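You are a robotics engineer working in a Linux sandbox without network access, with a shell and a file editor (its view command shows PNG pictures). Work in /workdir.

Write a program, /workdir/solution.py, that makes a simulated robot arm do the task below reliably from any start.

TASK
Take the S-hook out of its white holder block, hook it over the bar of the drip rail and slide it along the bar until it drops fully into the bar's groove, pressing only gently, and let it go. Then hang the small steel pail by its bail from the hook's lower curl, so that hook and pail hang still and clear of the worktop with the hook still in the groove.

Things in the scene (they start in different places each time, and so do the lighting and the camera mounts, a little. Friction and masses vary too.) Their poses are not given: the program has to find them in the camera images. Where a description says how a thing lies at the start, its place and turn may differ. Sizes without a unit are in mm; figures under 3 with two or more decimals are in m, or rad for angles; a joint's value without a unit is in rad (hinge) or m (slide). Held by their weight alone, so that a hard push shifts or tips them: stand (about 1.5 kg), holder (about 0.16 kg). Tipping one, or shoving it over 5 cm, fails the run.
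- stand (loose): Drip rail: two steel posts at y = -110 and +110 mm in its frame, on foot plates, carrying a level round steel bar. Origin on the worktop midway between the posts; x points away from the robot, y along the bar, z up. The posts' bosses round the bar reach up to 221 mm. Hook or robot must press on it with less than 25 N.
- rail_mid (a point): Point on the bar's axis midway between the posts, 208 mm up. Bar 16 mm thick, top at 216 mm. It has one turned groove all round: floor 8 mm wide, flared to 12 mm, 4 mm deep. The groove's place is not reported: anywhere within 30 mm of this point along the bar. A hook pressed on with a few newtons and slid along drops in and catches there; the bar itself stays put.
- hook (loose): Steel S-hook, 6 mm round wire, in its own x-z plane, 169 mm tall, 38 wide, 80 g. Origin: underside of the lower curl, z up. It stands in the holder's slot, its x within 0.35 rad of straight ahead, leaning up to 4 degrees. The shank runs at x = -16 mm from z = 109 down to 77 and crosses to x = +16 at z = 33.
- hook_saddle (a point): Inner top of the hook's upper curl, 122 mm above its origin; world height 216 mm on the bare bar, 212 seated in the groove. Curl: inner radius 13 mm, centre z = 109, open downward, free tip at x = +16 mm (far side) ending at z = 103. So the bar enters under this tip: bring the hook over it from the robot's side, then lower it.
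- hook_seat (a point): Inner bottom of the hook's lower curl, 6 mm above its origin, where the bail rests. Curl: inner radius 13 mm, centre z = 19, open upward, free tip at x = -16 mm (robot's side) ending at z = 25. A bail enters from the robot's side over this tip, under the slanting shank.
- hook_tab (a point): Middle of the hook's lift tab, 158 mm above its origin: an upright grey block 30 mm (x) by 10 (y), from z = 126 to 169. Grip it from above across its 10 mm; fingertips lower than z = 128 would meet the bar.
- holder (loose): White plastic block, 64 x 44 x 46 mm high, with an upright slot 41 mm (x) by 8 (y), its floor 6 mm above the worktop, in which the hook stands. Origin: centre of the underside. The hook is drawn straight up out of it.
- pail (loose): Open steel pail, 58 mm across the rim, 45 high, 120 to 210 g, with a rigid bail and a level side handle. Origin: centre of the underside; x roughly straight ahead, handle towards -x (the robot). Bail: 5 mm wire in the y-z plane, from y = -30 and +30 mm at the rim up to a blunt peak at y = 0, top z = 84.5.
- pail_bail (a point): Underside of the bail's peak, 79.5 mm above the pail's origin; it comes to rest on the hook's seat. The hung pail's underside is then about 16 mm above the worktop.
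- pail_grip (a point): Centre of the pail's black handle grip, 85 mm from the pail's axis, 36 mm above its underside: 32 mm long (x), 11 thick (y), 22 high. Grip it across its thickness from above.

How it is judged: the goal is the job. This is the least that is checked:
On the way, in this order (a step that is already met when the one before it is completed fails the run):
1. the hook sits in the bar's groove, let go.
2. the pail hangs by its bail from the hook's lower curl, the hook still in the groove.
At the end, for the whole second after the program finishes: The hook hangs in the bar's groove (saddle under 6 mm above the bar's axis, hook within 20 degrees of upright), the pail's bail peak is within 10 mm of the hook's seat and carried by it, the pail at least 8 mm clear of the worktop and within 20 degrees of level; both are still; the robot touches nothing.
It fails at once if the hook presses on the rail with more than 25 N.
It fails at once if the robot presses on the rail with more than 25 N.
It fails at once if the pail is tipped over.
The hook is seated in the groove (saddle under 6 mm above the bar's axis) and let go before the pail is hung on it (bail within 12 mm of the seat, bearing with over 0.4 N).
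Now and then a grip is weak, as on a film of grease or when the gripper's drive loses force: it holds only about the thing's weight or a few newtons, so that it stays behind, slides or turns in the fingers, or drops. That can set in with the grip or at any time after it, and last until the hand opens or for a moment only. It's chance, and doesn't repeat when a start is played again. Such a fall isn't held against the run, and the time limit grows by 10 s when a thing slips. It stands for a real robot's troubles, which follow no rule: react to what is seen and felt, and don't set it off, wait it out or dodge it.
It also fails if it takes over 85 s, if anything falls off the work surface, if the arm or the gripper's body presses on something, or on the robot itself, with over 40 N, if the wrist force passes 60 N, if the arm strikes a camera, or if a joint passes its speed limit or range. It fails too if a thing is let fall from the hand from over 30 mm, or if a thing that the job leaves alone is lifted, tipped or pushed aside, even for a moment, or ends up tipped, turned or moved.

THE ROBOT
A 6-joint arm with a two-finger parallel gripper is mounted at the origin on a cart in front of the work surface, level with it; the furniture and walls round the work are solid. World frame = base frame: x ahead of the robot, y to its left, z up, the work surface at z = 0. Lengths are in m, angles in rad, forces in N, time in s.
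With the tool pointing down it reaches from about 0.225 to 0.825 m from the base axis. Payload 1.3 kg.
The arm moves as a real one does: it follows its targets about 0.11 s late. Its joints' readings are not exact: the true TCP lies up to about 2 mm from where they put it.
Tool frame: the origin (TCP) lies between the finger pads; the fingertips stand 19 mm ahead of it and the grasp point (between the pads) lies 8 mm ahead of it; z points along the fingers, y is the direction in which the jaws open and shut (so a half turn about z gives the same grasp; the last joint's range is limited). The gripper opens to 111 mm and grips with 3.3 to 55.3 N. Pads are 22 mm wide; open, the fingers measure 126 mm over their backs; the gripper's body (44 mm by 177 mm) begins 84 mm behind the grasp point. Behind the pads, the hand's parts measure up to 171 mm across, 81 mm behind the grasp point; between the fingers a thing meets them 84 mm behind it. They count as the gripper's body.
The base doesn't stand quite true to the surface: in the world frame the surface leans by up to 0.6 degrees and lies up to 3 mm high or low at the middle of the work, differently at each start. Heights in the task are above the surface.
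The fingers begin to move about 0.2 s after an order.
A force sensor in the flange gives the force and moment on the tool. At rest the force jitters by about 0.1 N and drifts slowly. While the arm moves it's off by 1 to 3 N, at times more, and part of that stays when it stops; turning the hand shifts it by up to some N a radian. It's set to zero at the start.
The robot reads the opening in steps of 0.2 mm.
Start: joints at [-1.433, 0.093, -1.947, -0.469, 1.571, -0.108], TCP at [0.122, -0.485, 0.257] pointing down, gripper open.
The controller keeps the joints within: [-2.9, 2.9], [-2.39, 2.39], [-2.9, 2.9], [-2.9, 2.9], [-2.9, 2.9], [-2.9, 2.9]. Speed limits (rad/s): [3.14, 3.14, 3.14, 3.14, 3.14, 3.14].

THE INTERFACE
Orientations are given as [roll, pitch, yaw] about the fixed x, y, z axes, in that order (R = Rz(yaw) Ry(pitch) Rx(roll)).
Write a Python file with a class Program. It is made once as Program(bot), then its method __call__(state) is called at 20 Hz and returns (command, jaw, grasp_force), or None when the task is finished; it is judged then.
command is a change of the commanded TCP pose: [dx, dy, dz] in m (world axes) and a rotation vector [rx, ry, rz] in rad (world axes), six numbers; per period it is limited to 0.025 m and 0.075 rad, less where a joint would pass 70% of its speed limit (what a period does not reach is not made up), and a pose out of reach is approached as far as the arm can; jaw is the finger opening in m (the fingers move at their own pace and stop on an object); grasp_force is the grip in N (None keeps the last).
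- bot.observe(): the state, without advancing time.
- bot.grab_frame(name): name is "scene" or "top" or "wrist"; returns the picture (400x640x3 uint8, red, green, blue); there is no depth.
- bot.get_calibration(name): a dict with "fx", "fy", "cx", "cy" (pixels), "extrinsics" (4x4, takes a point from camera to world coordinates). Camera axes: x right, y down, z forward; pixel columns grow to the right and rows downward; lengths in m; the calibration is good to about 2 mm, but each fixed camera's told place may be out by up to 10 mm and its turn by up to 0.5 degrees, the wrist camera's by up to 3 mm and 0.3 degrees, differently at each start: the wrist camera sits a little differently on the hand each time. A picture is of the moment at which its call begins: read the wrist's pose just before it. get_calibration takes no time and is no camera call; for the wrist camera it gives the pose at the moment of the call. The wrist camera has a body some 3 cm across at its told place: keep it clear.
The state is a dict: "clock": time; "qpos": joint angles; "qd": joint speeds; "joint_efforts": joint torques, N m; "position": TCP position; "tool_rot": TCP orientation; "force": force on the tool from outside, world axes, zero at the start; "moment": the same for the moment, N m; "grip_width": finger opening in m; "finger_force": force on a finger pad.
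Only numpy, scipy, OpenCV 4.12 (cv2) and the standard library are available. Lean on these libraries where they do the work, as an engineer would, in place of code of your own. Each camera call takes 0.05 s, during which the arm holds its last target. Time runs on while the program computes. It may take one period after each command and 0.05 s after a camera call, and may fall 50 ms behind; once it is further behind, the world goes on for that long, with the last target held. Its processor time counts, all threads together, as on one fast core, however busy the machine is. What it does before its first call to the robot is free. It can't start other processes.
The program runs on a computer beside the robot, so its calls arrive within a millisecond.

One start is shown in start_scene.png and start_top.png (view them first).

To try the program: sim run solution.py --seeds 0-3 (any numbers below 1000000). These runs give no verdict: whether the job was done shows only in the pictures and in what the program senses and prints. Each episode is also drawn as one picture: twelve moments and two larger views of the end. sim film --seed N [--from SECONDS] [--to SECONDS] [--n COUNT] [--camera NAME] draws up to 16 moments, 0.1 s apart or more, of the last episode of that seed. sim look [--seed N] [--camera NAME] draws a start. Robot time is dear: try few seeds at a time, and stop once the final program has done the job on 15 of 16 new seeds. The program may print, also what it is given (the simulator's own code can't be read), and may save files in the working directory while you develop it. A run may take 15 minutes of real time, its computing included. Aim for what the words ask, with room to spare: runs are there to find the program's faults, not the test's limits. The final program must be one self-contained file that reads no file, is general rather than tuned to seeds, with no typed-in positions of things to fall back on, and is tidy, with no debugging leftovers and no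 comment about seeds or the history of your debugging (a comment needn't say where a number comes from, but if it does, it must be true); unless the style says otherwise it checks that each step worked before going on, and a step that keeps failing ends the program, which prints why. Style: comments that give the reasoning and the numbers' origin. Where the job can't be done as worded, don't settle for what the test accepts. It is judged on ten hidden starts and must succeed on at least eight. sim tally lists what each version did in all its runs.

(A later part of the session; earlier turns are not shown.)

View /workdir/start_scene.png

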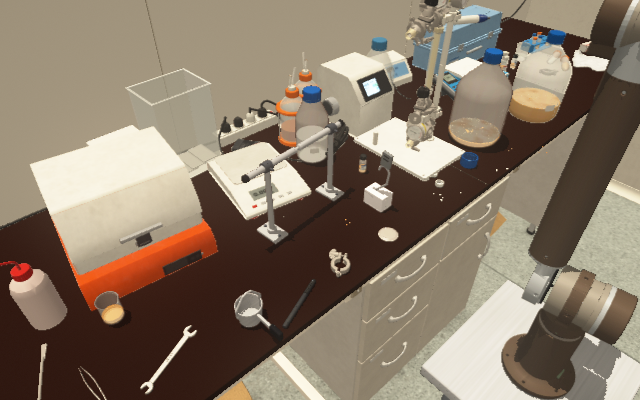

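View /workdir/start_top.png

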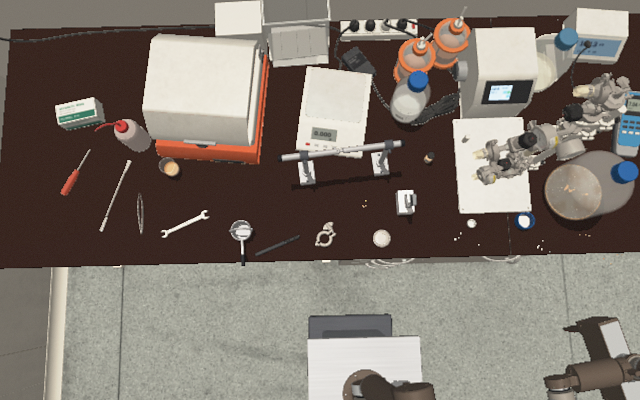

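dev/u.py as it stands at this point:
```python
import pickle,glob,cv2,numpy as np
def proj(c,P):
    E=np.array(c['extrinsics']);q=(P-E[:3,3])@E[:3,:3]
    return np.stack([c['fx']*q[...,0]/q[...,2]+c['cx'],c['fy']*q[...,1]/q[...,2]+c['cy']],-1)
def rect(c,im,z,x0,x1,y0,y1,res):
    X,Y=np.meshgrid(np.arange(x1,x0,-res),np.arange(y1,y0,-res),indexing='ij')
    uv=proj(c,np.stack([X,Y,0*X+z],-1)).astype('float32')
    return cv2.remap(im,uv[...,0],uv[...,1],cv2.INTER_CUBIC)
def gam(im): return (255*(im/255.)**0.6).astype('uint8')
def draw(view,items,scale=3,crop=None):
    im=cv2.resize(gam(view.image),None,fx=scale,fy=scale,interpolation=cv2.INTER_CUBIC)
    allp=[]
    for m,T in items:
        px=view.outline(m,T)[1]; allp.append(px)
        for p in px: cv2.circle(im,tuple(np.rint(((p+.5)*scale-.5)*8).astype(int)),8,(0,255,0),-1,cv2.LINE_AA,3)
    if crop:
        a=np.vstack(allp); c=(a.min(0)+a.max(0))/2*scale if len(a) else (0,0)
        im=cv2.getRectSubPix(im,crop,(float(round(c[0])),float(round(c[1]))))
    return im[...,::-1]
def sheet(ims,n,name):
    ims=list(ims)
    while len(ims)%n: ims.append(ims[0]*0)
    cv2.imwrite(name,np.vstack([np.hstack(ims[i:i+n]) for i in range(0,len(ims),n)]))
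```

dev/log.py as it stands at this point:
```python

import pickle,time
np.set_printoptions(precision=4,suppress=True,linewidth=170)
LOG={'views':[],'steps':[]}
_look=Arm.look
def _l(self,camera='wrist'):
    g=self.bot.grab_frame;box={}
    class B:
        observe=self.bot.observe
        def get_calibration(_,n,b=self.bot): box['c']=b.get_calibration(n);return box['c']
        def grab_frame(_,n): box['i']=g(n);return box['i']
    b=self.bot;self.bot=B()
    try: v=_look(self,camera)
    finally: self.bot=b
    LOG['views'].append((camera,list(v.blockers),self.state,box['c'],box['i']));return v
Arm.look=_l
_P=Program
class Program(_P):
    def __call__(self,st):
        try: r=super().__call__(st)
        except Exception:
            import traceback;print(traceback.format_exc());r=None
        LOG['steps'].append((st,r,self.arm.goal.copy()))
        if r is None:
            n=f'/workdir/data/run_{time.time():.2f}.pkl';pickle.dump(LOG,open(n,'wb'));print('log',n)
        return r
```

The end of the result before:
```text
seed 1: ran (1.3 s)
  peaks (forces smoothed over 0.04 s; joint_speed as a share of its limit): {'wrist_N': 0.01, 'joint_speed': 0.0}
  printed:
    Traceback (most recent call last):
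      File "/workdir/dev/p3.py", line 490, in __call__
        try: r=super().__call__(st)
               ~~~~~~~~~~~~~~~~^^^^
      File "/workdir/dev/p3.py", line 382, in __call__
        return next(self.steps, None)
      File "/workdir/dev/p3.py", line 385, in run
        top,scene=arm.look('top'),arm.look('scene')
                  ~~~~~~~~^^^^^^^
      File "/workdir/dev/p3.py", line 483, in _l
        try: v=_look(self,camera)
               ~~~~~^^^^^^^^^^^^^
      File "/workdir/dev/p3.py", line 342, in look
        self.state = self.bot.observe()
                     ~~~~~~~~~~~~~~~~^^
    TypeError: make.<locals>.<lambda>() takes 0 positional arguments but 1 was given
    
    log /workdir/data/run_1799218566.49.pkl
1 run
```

```bash
cd /workdir/dev; sed -i 's/observe=self.bot.observe/observe=staticmethod(self.bot.observe)/' log.py; cat vis.py mot.py t3.py log.py > p3.py; cd ..; sim run dev/p3.py --seeds 1
```

```text
seed 1: ran (28.42 s, 0.88 s of it while the program computed)
  peaks (forces smoothed over 0.04 s; joint_speed as a share of its limit): {'wrist_N': 6.39, 'joint_speed': 0.4}
  printed:
    stand [582.5 160.3   0.2   0.    0.5   6.1] 0.8614 (np.float64(-0.011749999999999976), np.float64(1.7882840633390318), np.float64(0.6265473365783674))
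    holder [518.9 359.8   0.6   0.1  -0.1  -2.8] 0.898
    hook [ 0.3  0.3 -0.1  0.2 -5.1  0.2] 0.6904
    hook [ 0.2  1.2 -0.8  0.5 -5.1  0.2] 0.7008
    closed 0.0099 44.8755 [1.783  5.6685 0.8278]
    inhand [-0.4  2.6 -0.3  0.5  0.1 -0.2] 0.6513
    inhand [-0.5  0.6 -0.6 -0.3  0.1 -0.3] 0.5496
    holder [515.6 357.6   0.6   0.1  -0.   -3. ]
    inhand [ 0.5  1.5 -1.2  0.  -0.3 -0.2] 0.6238
    stand single [582.8 160.2   0.7   0.1   0.7   6.1]
    stand [582.7 159.9  -0.7   0.1   0.6   6.1] 0.8582 (np.float64(-0.012999999999999977), np.float64(1.3097588539123546), np.float64(0.044552326202335735)) (np.float64(-0.011499999999999976), np.float64(1.035759687423539), np.float64(0.6214337348937713))
    d 14.9 [ 0.    2.25 99.  ] [-0.19  1.59 98.73] [ 0.   0.1 -0. ]
    d 14.95 [ 0.    2.25 98.7 ] [-0.19  1.63 98.73] [ 0. -0.  0.]
    d 15.0 [ 0.    2.25 98.4 ] [-0.01  1.64 98.77] [ 0.1 -0.3  0. ]
    d 15.05 [ 0.    2.25 98.1 ] [ 0.3   1.64 98.95] [-0.2  0.1 -0. ]
    d 15.1 [ 0.    2.25 97.8 ] [ 0.62  1.69 99.08] [-0.2 -0.7  0.3]
    d 15.15 [ 0.    2.25 97.5 ] [ 0.77  1.88 98.73] [ 0.  -0.6  0.2]
    d 15.2 [ 0.    2.25 97.2 ] [ 0.15  2.17 97.85] [ 0.  -0.4 -0.5]
    d 15.25 [ 0.    2.25 96.9 ] [-0.17  2.34 97.19] [ 0.1 -0.  -0.6]
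    d 15.3 [ 0.    2.25 96.6 ] [-0.17  2.46 96.86] [-0.1  0.  -0.5]
    d 15.35 [ 0.    2.25 96.3 ] [-0.09  2.6  96.67] [ 0.3 -0.2 -0. ]
    d 15.4 [ 0.    2.25 96.  ] [-0.08  2.69 96.42] [ 0.4 -0.2 -0.1]
    d 15.45 [ 0.    2.25 95.7 ] [-0.16  2.74 96.06] [ 0.1 -0.4 -0. ]
    d 15.5 [ 0.    2.25 95.4 ] [-0.15  2.74 95.78] [ 0.3 -0.4 -0.2]
    d 15.55 [ 0.    2.25 95.1 ] [-0.16  2.79 95.5 ] [ 0.1 -0.3 -0.1]
    d 15.6 [ 0.    2.25 94.8 ] [-0.15  2.79 95.22] [ 0.  -0.4 -0.2]
    d 15.65 [ 0.    2.25 94.5 ] [-0.15  2.79 94.94] [ 0.  -0.3 -0.3]
    d 15.7 [ 0.    2.25 94.2 ] [-0.16  2.77 94.63] [-0.1 -0.6 -0.3]
    d 15.75 [ 0.    2.25 93.9 ] [-0.16  2.78 94.34] [-0.2  0.  -0.3]
    d 15.8 [ 0.    2.25 93.6 ] [-0.17  2.79 94.04] [ 0.1 -0.2 -0.4]
    d 15.85 [ 0.    2.25 93.3 ] [-0.17  2.77 93.73] [-0.1 -0.1  0.1]
    d 15.9 [ 0.    2.25 93.  ] [-0.18  2.8  93.44] [-0.1 -0.2 -0.2]
    d 15.95 [ 0.    2.25 92.7 ] [-0.09  2.79 93.24] [-0.5 -0.2  0.5]
    d 16.0 [ 0.    2.25 92.4 ] [ 0.03  2.81 93.22] [-0.9 -0.4  0.9]
    d 16.05 [ 0.    2.25 92.1 ] [ 0.12  2.82 93.17] [-1.4 -0.2  1.6]
    d 16.1 [ 0.    2.25 91.8 ] [ 0.22  2.78 93.13] [-1.8 -0.4  2.5]
    w 16.15 [ 0.    2.25 91.8 ] [ 0.32  2.82 93.08] [-2.1 -0.4  3. ]
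    w 16.2 [ 0.    2.25 91.8 ] [ 0.44  2.78 93.08] [-2.8 -0.4  3.4]
    w 16.25 [ 0.    2.25 91.8 ] [ 0.49  2.72 93.06] [-2.7 -0.4  3.7]
    w 16.3 [ 0.    2.25 91.8 ] [ 0.55  2.69 93.08] [-2.8 -0.2  4. ]
    w 16.35 [ 0.    2.25 91.8 ] [ 0.58  2.56 93.02] [-2.9 -0.5  4.3]
    w 16.4 [ 0.    2.25 91.8 ] [ 0.64  2.4  93.05] [-2.8 -0.6  4.6]
    s 16.4 [ 0.    2.25 91.8 ] [ 0.64  2.4  93.05] [-2.8 -0.6  4.6]
    s 16.45 [ 0.    1.95 91.93] [ 0.64  2.18 93.01] [-2.7 -0.5  4.9]
    s 16.5 [ 0.    1.65 92.08] [ 0.63  2.12 93.01] [-2.9 -0.9  5. ]
    s 16.55 [ 0.    1.35 92.24] [ 0.65  2.28 93.01] [-3.1 -0.7  5. ]
    s 16.6 [ 0.    1.05 92.4 ] [ 0.66  2.46 92.99] [-2.9 -0.8  5.1]
    s 16.65 [ 0.    0.75 92.57] [ 0.67  2.58 93.01] [-2.8 -0.6  5.3]
    s 16.7 [ 0.    0.45 92.76] [ 0.68  2.59 93.02] [-3.2 -0.6  5.3]
    s 16.75 [ 0.    0.15 92.94] [ 0.67  2.76 93.01] [-3.2 -0.4  5.6]
    s 16.8 [ 0.   -0.15 93.15] [ 0.74  2.9  93.02] [-3.  -0.4  5.2]
    s 16.85 [ 0.   -0.45 93.33] [ 0.65  2.97 93.04] [-2.9 -0.3  5.4]
    s 16.9 [ 0.   -0.75 93.52] [ 0.35  2.99 92.98] [-2.7 -0.4  5.7]
    s 16.95 [ 0.   -1.05 93.74] [ 0.27  3.18 92.99] [-2.7 -0.4  6.1]
    s 17.0 [ 0.   -1.35 93.99] [ 0.14  3.64 92.97] [-2.3 -0.4  6.4]
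    s 17.05 [ 0.   -1.65 94.26] [ 0.09  3.87 92.97] [-2.2 -0.4  6.4]
    s 17.1 [ 0.   -1.95 94.53] [ 0.01  4.11 92.99] [-2.  -0.2  6.4]
    s 17.15 [ 0.   -2.25 94.8 ] [-0.07  4.32 92.96] [-1.5 -0.   6.5]
    s 17.2 [ 0.   -2.55 95.08] [-0.09  4.4  92.99] [-1.3  0.2  6.5]
    s 17.25 [ 0.   -2.85 95.36] [-0.16  4.46 92.98] [-1.   0.6  6.5]
    s 17.3 [ 0.   -3.15 95.64] [-0.19  4.53 92.99] [-0.9  0.9  6.6]
    s 17.35 [ 0.   -3.45 95.93] [-0.26  4.59 92.99] [-0.3  0.9  6.3]
    s 17.4 [ 0.   -3.75 96.19] [-0.29  4.68 93.01] [0.1 1.  6.6]
    s 17.45 [ 0.   -4.05 96.48] [-0.37  4.76 93.  ] [0.4 1.4 6.8]
    s 17.5 [ 0.   -4.35 96.79] [-0.4   4.81 93.  ] [0.9 1.5 6.5]
    s 17.55 [ 0.   -4.65 97.07] [-0.47  4.88 93.  ] [1.2 1.6 6.6]
    s 17.6 [ 0.   -4.95 97.35] [-0.51  4.93 93.01] [1.6 1.8 6.8]
    s 17.65 [ 0.   -5.25 97.66] [-0.56  5.   93.02] [1.8 1.9 6.6]
    s 17.7 [ 0.   -5.55 97.95] [-0.66  5.08 93.  ] [2.2 2.4 6.2]
    s 17.75 [ 0.   -5.85 98.2 ] [-0.77  5.14 93.04] [2.4 2.3 6.1]
    s 17.8 [ 0.   -6.15 98.45] [-0.87  5.16 93.06] [2.1 2.7 5.8]
    s 17.85 [ 0.   -6.45 98.68] [-1.    5.13 93.06] [2.5 2.8 6. ]
    s 17.9 [ 0.   -6.75 98.92] [-1.15  5.07 93.08] [2.5 3.  5.7]
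    s 17.95 [ 0.   -7.05 99.14] [-1.5   4.74 93.11] [2.2 3.6 5.7]
    s 18.0 [ 0.   -7.35 99.35] [-2.24  2.65 93.17] [1.7 3.3 4.9]
    s 18.05 [ 0.   -7.65 99.51] [-2.91  0.11 93.21] [1.8 3.1 3.8]
    s 18.1 [ 0.   -7.95 99.57] [-3.31 -2.26 93.34] [2.1 2.4 2.9]
    s 18.15 [ 0.   -8.25 99.56] [-3.83 -5.92 93.33] [1.3 1.3 1.4]
    s 18.2 [ 0.   -8.55 99.43] [ -5.08 -11.15  92.36] [ 0.1 -0.2 -0.3]
    s 18.25 [ 0.   -8.85 99.17] [ -4.51 -15.71  92.39] [ 0.7 -0.5 -0.1]
    s 18.3 [ 0.   -9.15 98.92] [ -3.82 -15.72  93.48] [ 0.6  0.2 -0.1]
    s 18.35 [ 0.   -9.45 98.67] [ -3.65 -14.95  94.06] [ 0.3 -0.   0.1]
    s 18.4 [ 0.   -9.75 98.44] [ -3.51 -15.33  94.34] [ 0.6 -0.7 -0.4]
    s 18.45 [  0.   -10.05  98.17] [ -2.99 -18.21  94.77] [-0.4 -0.4 -0.3]
    s 18.5 [  0.   -10.35  97.91] [ -2.34 -15.    95.48] [-0.3  0.   0.4]
    s 18.55 [  0.   -10.65  97.7 ] [ -1.85 -10.98  96.04] [-0.1  0.8  0.1]
    s 18.6 [  0.   -10.95  97.47] [ -1.29 -13.12  96.4 ] [-0.1 -0.2 -0.2]
    s 18.65 [  0.   -11.25  97.21] [ -0.86 -14.76  96.64] [ 0.2 -0.3 -0.2]
    s 18.7 [  0.   -11.55  96.95] [ -0.57 -13.83  96.77] [ 0.3 -0.3 -0. ]
    s 18.75 [  0.   -11.85  96.71] [ -0.26 -12.51  96.94] [ 0.2 -0.5  0.1]
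    s 18.8 [  0.   -12.15  96.48] [  0.05 -11.47  97.1 ] [ 0.3 -0.3 -0.3]
    s 18.85 [  0.   -12.45  96.21] [  0.37 -10.73  97.28] [ 0.5 -0.2  0. ]
    s 18.9 [  0.   -12.75  95.97] [  0.66 -10.56  97.42] [ 0.2 -0.6  0.1]
    s 18.95 [  0.   -13.05  95.74] [  0.98 -10.67  97.51] [ 0.3 -0.5 -0.3]
    s 19.0 [  0.   -13.35  95.47] [  1.32 -11.05  97.67] [ 0.1 -0.5 -0.2]
    s 19.05 [  0.   -13.65  95.21] [  1.61 -11.2   97.79] [ 0.2 -0.3 -0.3]
    s 19.1 [  0.   -13.95  94.95] [  1.89 -11.33  97.9 ] [ 0.1 -0.3 -0.3]
    s 19.15 [  0.   -14.25  94.68] [  2.21 -11.52  98.04] [-0.  -0.7 -0.4]
    s 19.2 [  0.   -14.55  94.41] [  2.53 -11.59  98.16] [ 0.  -0.5  0.1]
    s 19.25 [  0.   -14.85  94.18] [  2.36 -11.7   97.86] [ 0.3 -0.6  0.5]
    s 19.3 [  0.   -15.15  93.99] [  1.68 -11.79  97.05] [ 0.2 -0.4 -0.5]
    s 19.35 [  0.   -15.45  93.71] [  1.01 -11.92  96.33] [ 0.2 -0.1 -0.4]
    s 19.4 [  0.   -15.75  93.43] [  0.79 -11.91  95.96] [ 0.6 -0.4 -0.2]
    s 19.45 [  0.   -16.05  93.18] [  0.61 -11.99  95.59] [ 0.3 -0.6  0.1]
    e 19.45 [  0.   -14.05  93.18] [  0.61 -11.99  95.59] [ 0.3 -0.6  0.1]
    e 19.5 [  0.   -14.05  93.02] [  0.36 -12.31  95.18] [ 0.1 -0.2  0.1]
    e 19.55 [  0.   -14.05  92.87] [  0.25 -12.9   94.91] [ 0.2 -0.3 -0.3]
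    e 19.6 [  0.   -14.05  92.69] [  0.4  -13.38  94.98] [ 0.1 -0.3  0.1]
    e 19.65 [  0.   -14.05  92.54] [  0.49 -13.3   94.96] [ 0.1 -0.2  0. ]
    e 19.7 [  0.   -14.05  92.38] [  0.37 -13.3   94.76] [-0.1 -0.5  0.1]
    e 19.75 [  0.   -14.05  92.23] [  0.26 -13.24  94.6 ] [-0.1 -0.3 -0.1]
    e 19.8 [  0.   -14.05  92.06] [  0.29 -13.25  94.53] [ 0.1 -0.5  0. ]
    e 19.85 [  0.   -14.05  91.9 ] [  0.3  -13.32  94.44] [-0.  -0.4 -0.1]
    e 19.9 [  0.   -14.05  91.73] [  0.27 -13.26  94.34] [-0.1 -0.2 -0.3]
    e 19.95 [  0.   -14.05  91.55] [  0.28 -13.26  94.22] [-0.2 -0.3  0. ]
    e 20.0 [  0.   -14.05  91.39] [  0.43 -13.21  93.81] [ 0.1 -0.1  0. ]
    e 20.05 [  0.   -14.05  91.24] [  0.1  -13.2   93.01] [-0.3 -0.1 -0.2]
    e 20.1 [  0.   -14.05  91.06] [ -0.08 -13.39  92.33] [-0.1 -0.1 -0.6]
    e 20.15 [  0.   -14.05  90.86] [ -0.06 -13.55  91.88] [-0.2 -0.2 -0.1]
    e 20.2 [  0.   -14.05  90.69] [ -0.03 -13.55  91.52] [0.  0.1 0.3]
    hung 22.6 [ 1.8 -1.7 -1.1 -0.4 -0.6  0.6] 0.7005
    hung 22.65 [ 1.8 -1.7 -1.1 -0.4 -0.6  0.6] 0.7008
    hung 22.7 [ 1.8 -1.7 -1.2 -0.4 -0.6  0.6] 0.7131
    hung 22.825 [ 1.8 -1.6 -1.2 -0.4 -0.6  0.8] 0.6993
    hung 22.875 [ 1.9 -1.7 -1.3 -0.4 -0.6  0.8] 0.6935
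    pail [518.6 -89.3   0.5   0.    0.1  -5.1] 0.7052
    [-0.3642  0.5717 -2.6254 -2.0494  1.6861 -0.25  ]
    log /workdir/data/run_1799218616.78.pkl
seed 1 drawn, picture: /workdir/pics/film_26_1.png
1 run
```

View /workdir/pics/film_26_1.png

```bash
cd /workdir/dev; cat >> u.py <<'E'
def load(k=-1):
    return pickle.load(open(sorted(glob.glob('/workdir/data/run_*'))[k] if isinstance(k,int) else glob.glob(f'/workdir/data/run_*{k}*')[0],'rb'))
def plot(t,series,name,W=1900,h=170):
    ims=[]
    for lab,Yv in series:
        Yv=np.array(Yv).reshape(len(t),-1);im=np.full((h,W,3),255,'uint8');lo,hi=Yv.min(),Yv.max()+1e-9
        fx=lambda a:(a-t[0])/(t[-1]-t[0])*(W-1);fy=lambda a:h-5-(a-lo)/(hi-lo)*(h-10)
        for s in range(int(t[0]),int(t[-1])+1):
            cv2.line(im,(int(fx(s)),0),(int(fx(s)),h),(225,225,225));cv2.putText(im,str(s),(int(fx(s)),h-2),0,.35,(90,90,90))
        cv2.line(im,(0,int(fy(0))),(W,int(fy(0))),(180,180,180))
        for k in range(Yv.shape[1]):
            cv2.polylines(im,[np.c_[fx(t),fy(Yv[:,k])].astype('i4')],False,[(0,0,255),(0,160,0),(255,0,0),(0,160,200),(200,0,200),(0,0,0)][k],1,cv2.LINE_AA)
        cv2.putText(im,f'{lab} {lo:.3f}..{hi:.3f}',(3,14),0,.5,(0,0,0));cv2.line(im,(0,h-1),(W,h-1),(0,0,0));ims.append(im)
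    cv2.imwrite(name,np.vstack(ims))
def show(L,t0,t1,name):
    S=[s for s in L['steps'] if t0<=s[0]['clock']<=t1];g=lambda k:np.array([s[0][k] for s in S]);t=g('clock')
    G=np.array([s[2][:3,3] for s in S]);Gd=np.vstack([G[:1]]*3+[G[:-3]])
    plot(t,[('pos',(g('position')-g('position')[-1])*1e3),('err',np.clip((g('position')-Gd)*1e3,-8,8)),('F',g('force')-g('force')[0]),('M',g('moment')-g('moment')[0]),('qd',np.clip(g('qd'),-.1,.1)),('tau',g('joint_efforts')-g('joint_efforts')[-1]),('grip',np.c_[np.minimum(g('grip_width')*1e3,55),g('finger_force')])],name)
E
python3 -c "
from u import *
L=load();show(L,0,30,'../a.png')
sheet([gam(v[4])[...,::-1] for v in L['views'][2:12]+L['views'][16:]],4,'../b.png')"
```

View /workdir/a.png

View /workdir/b.png

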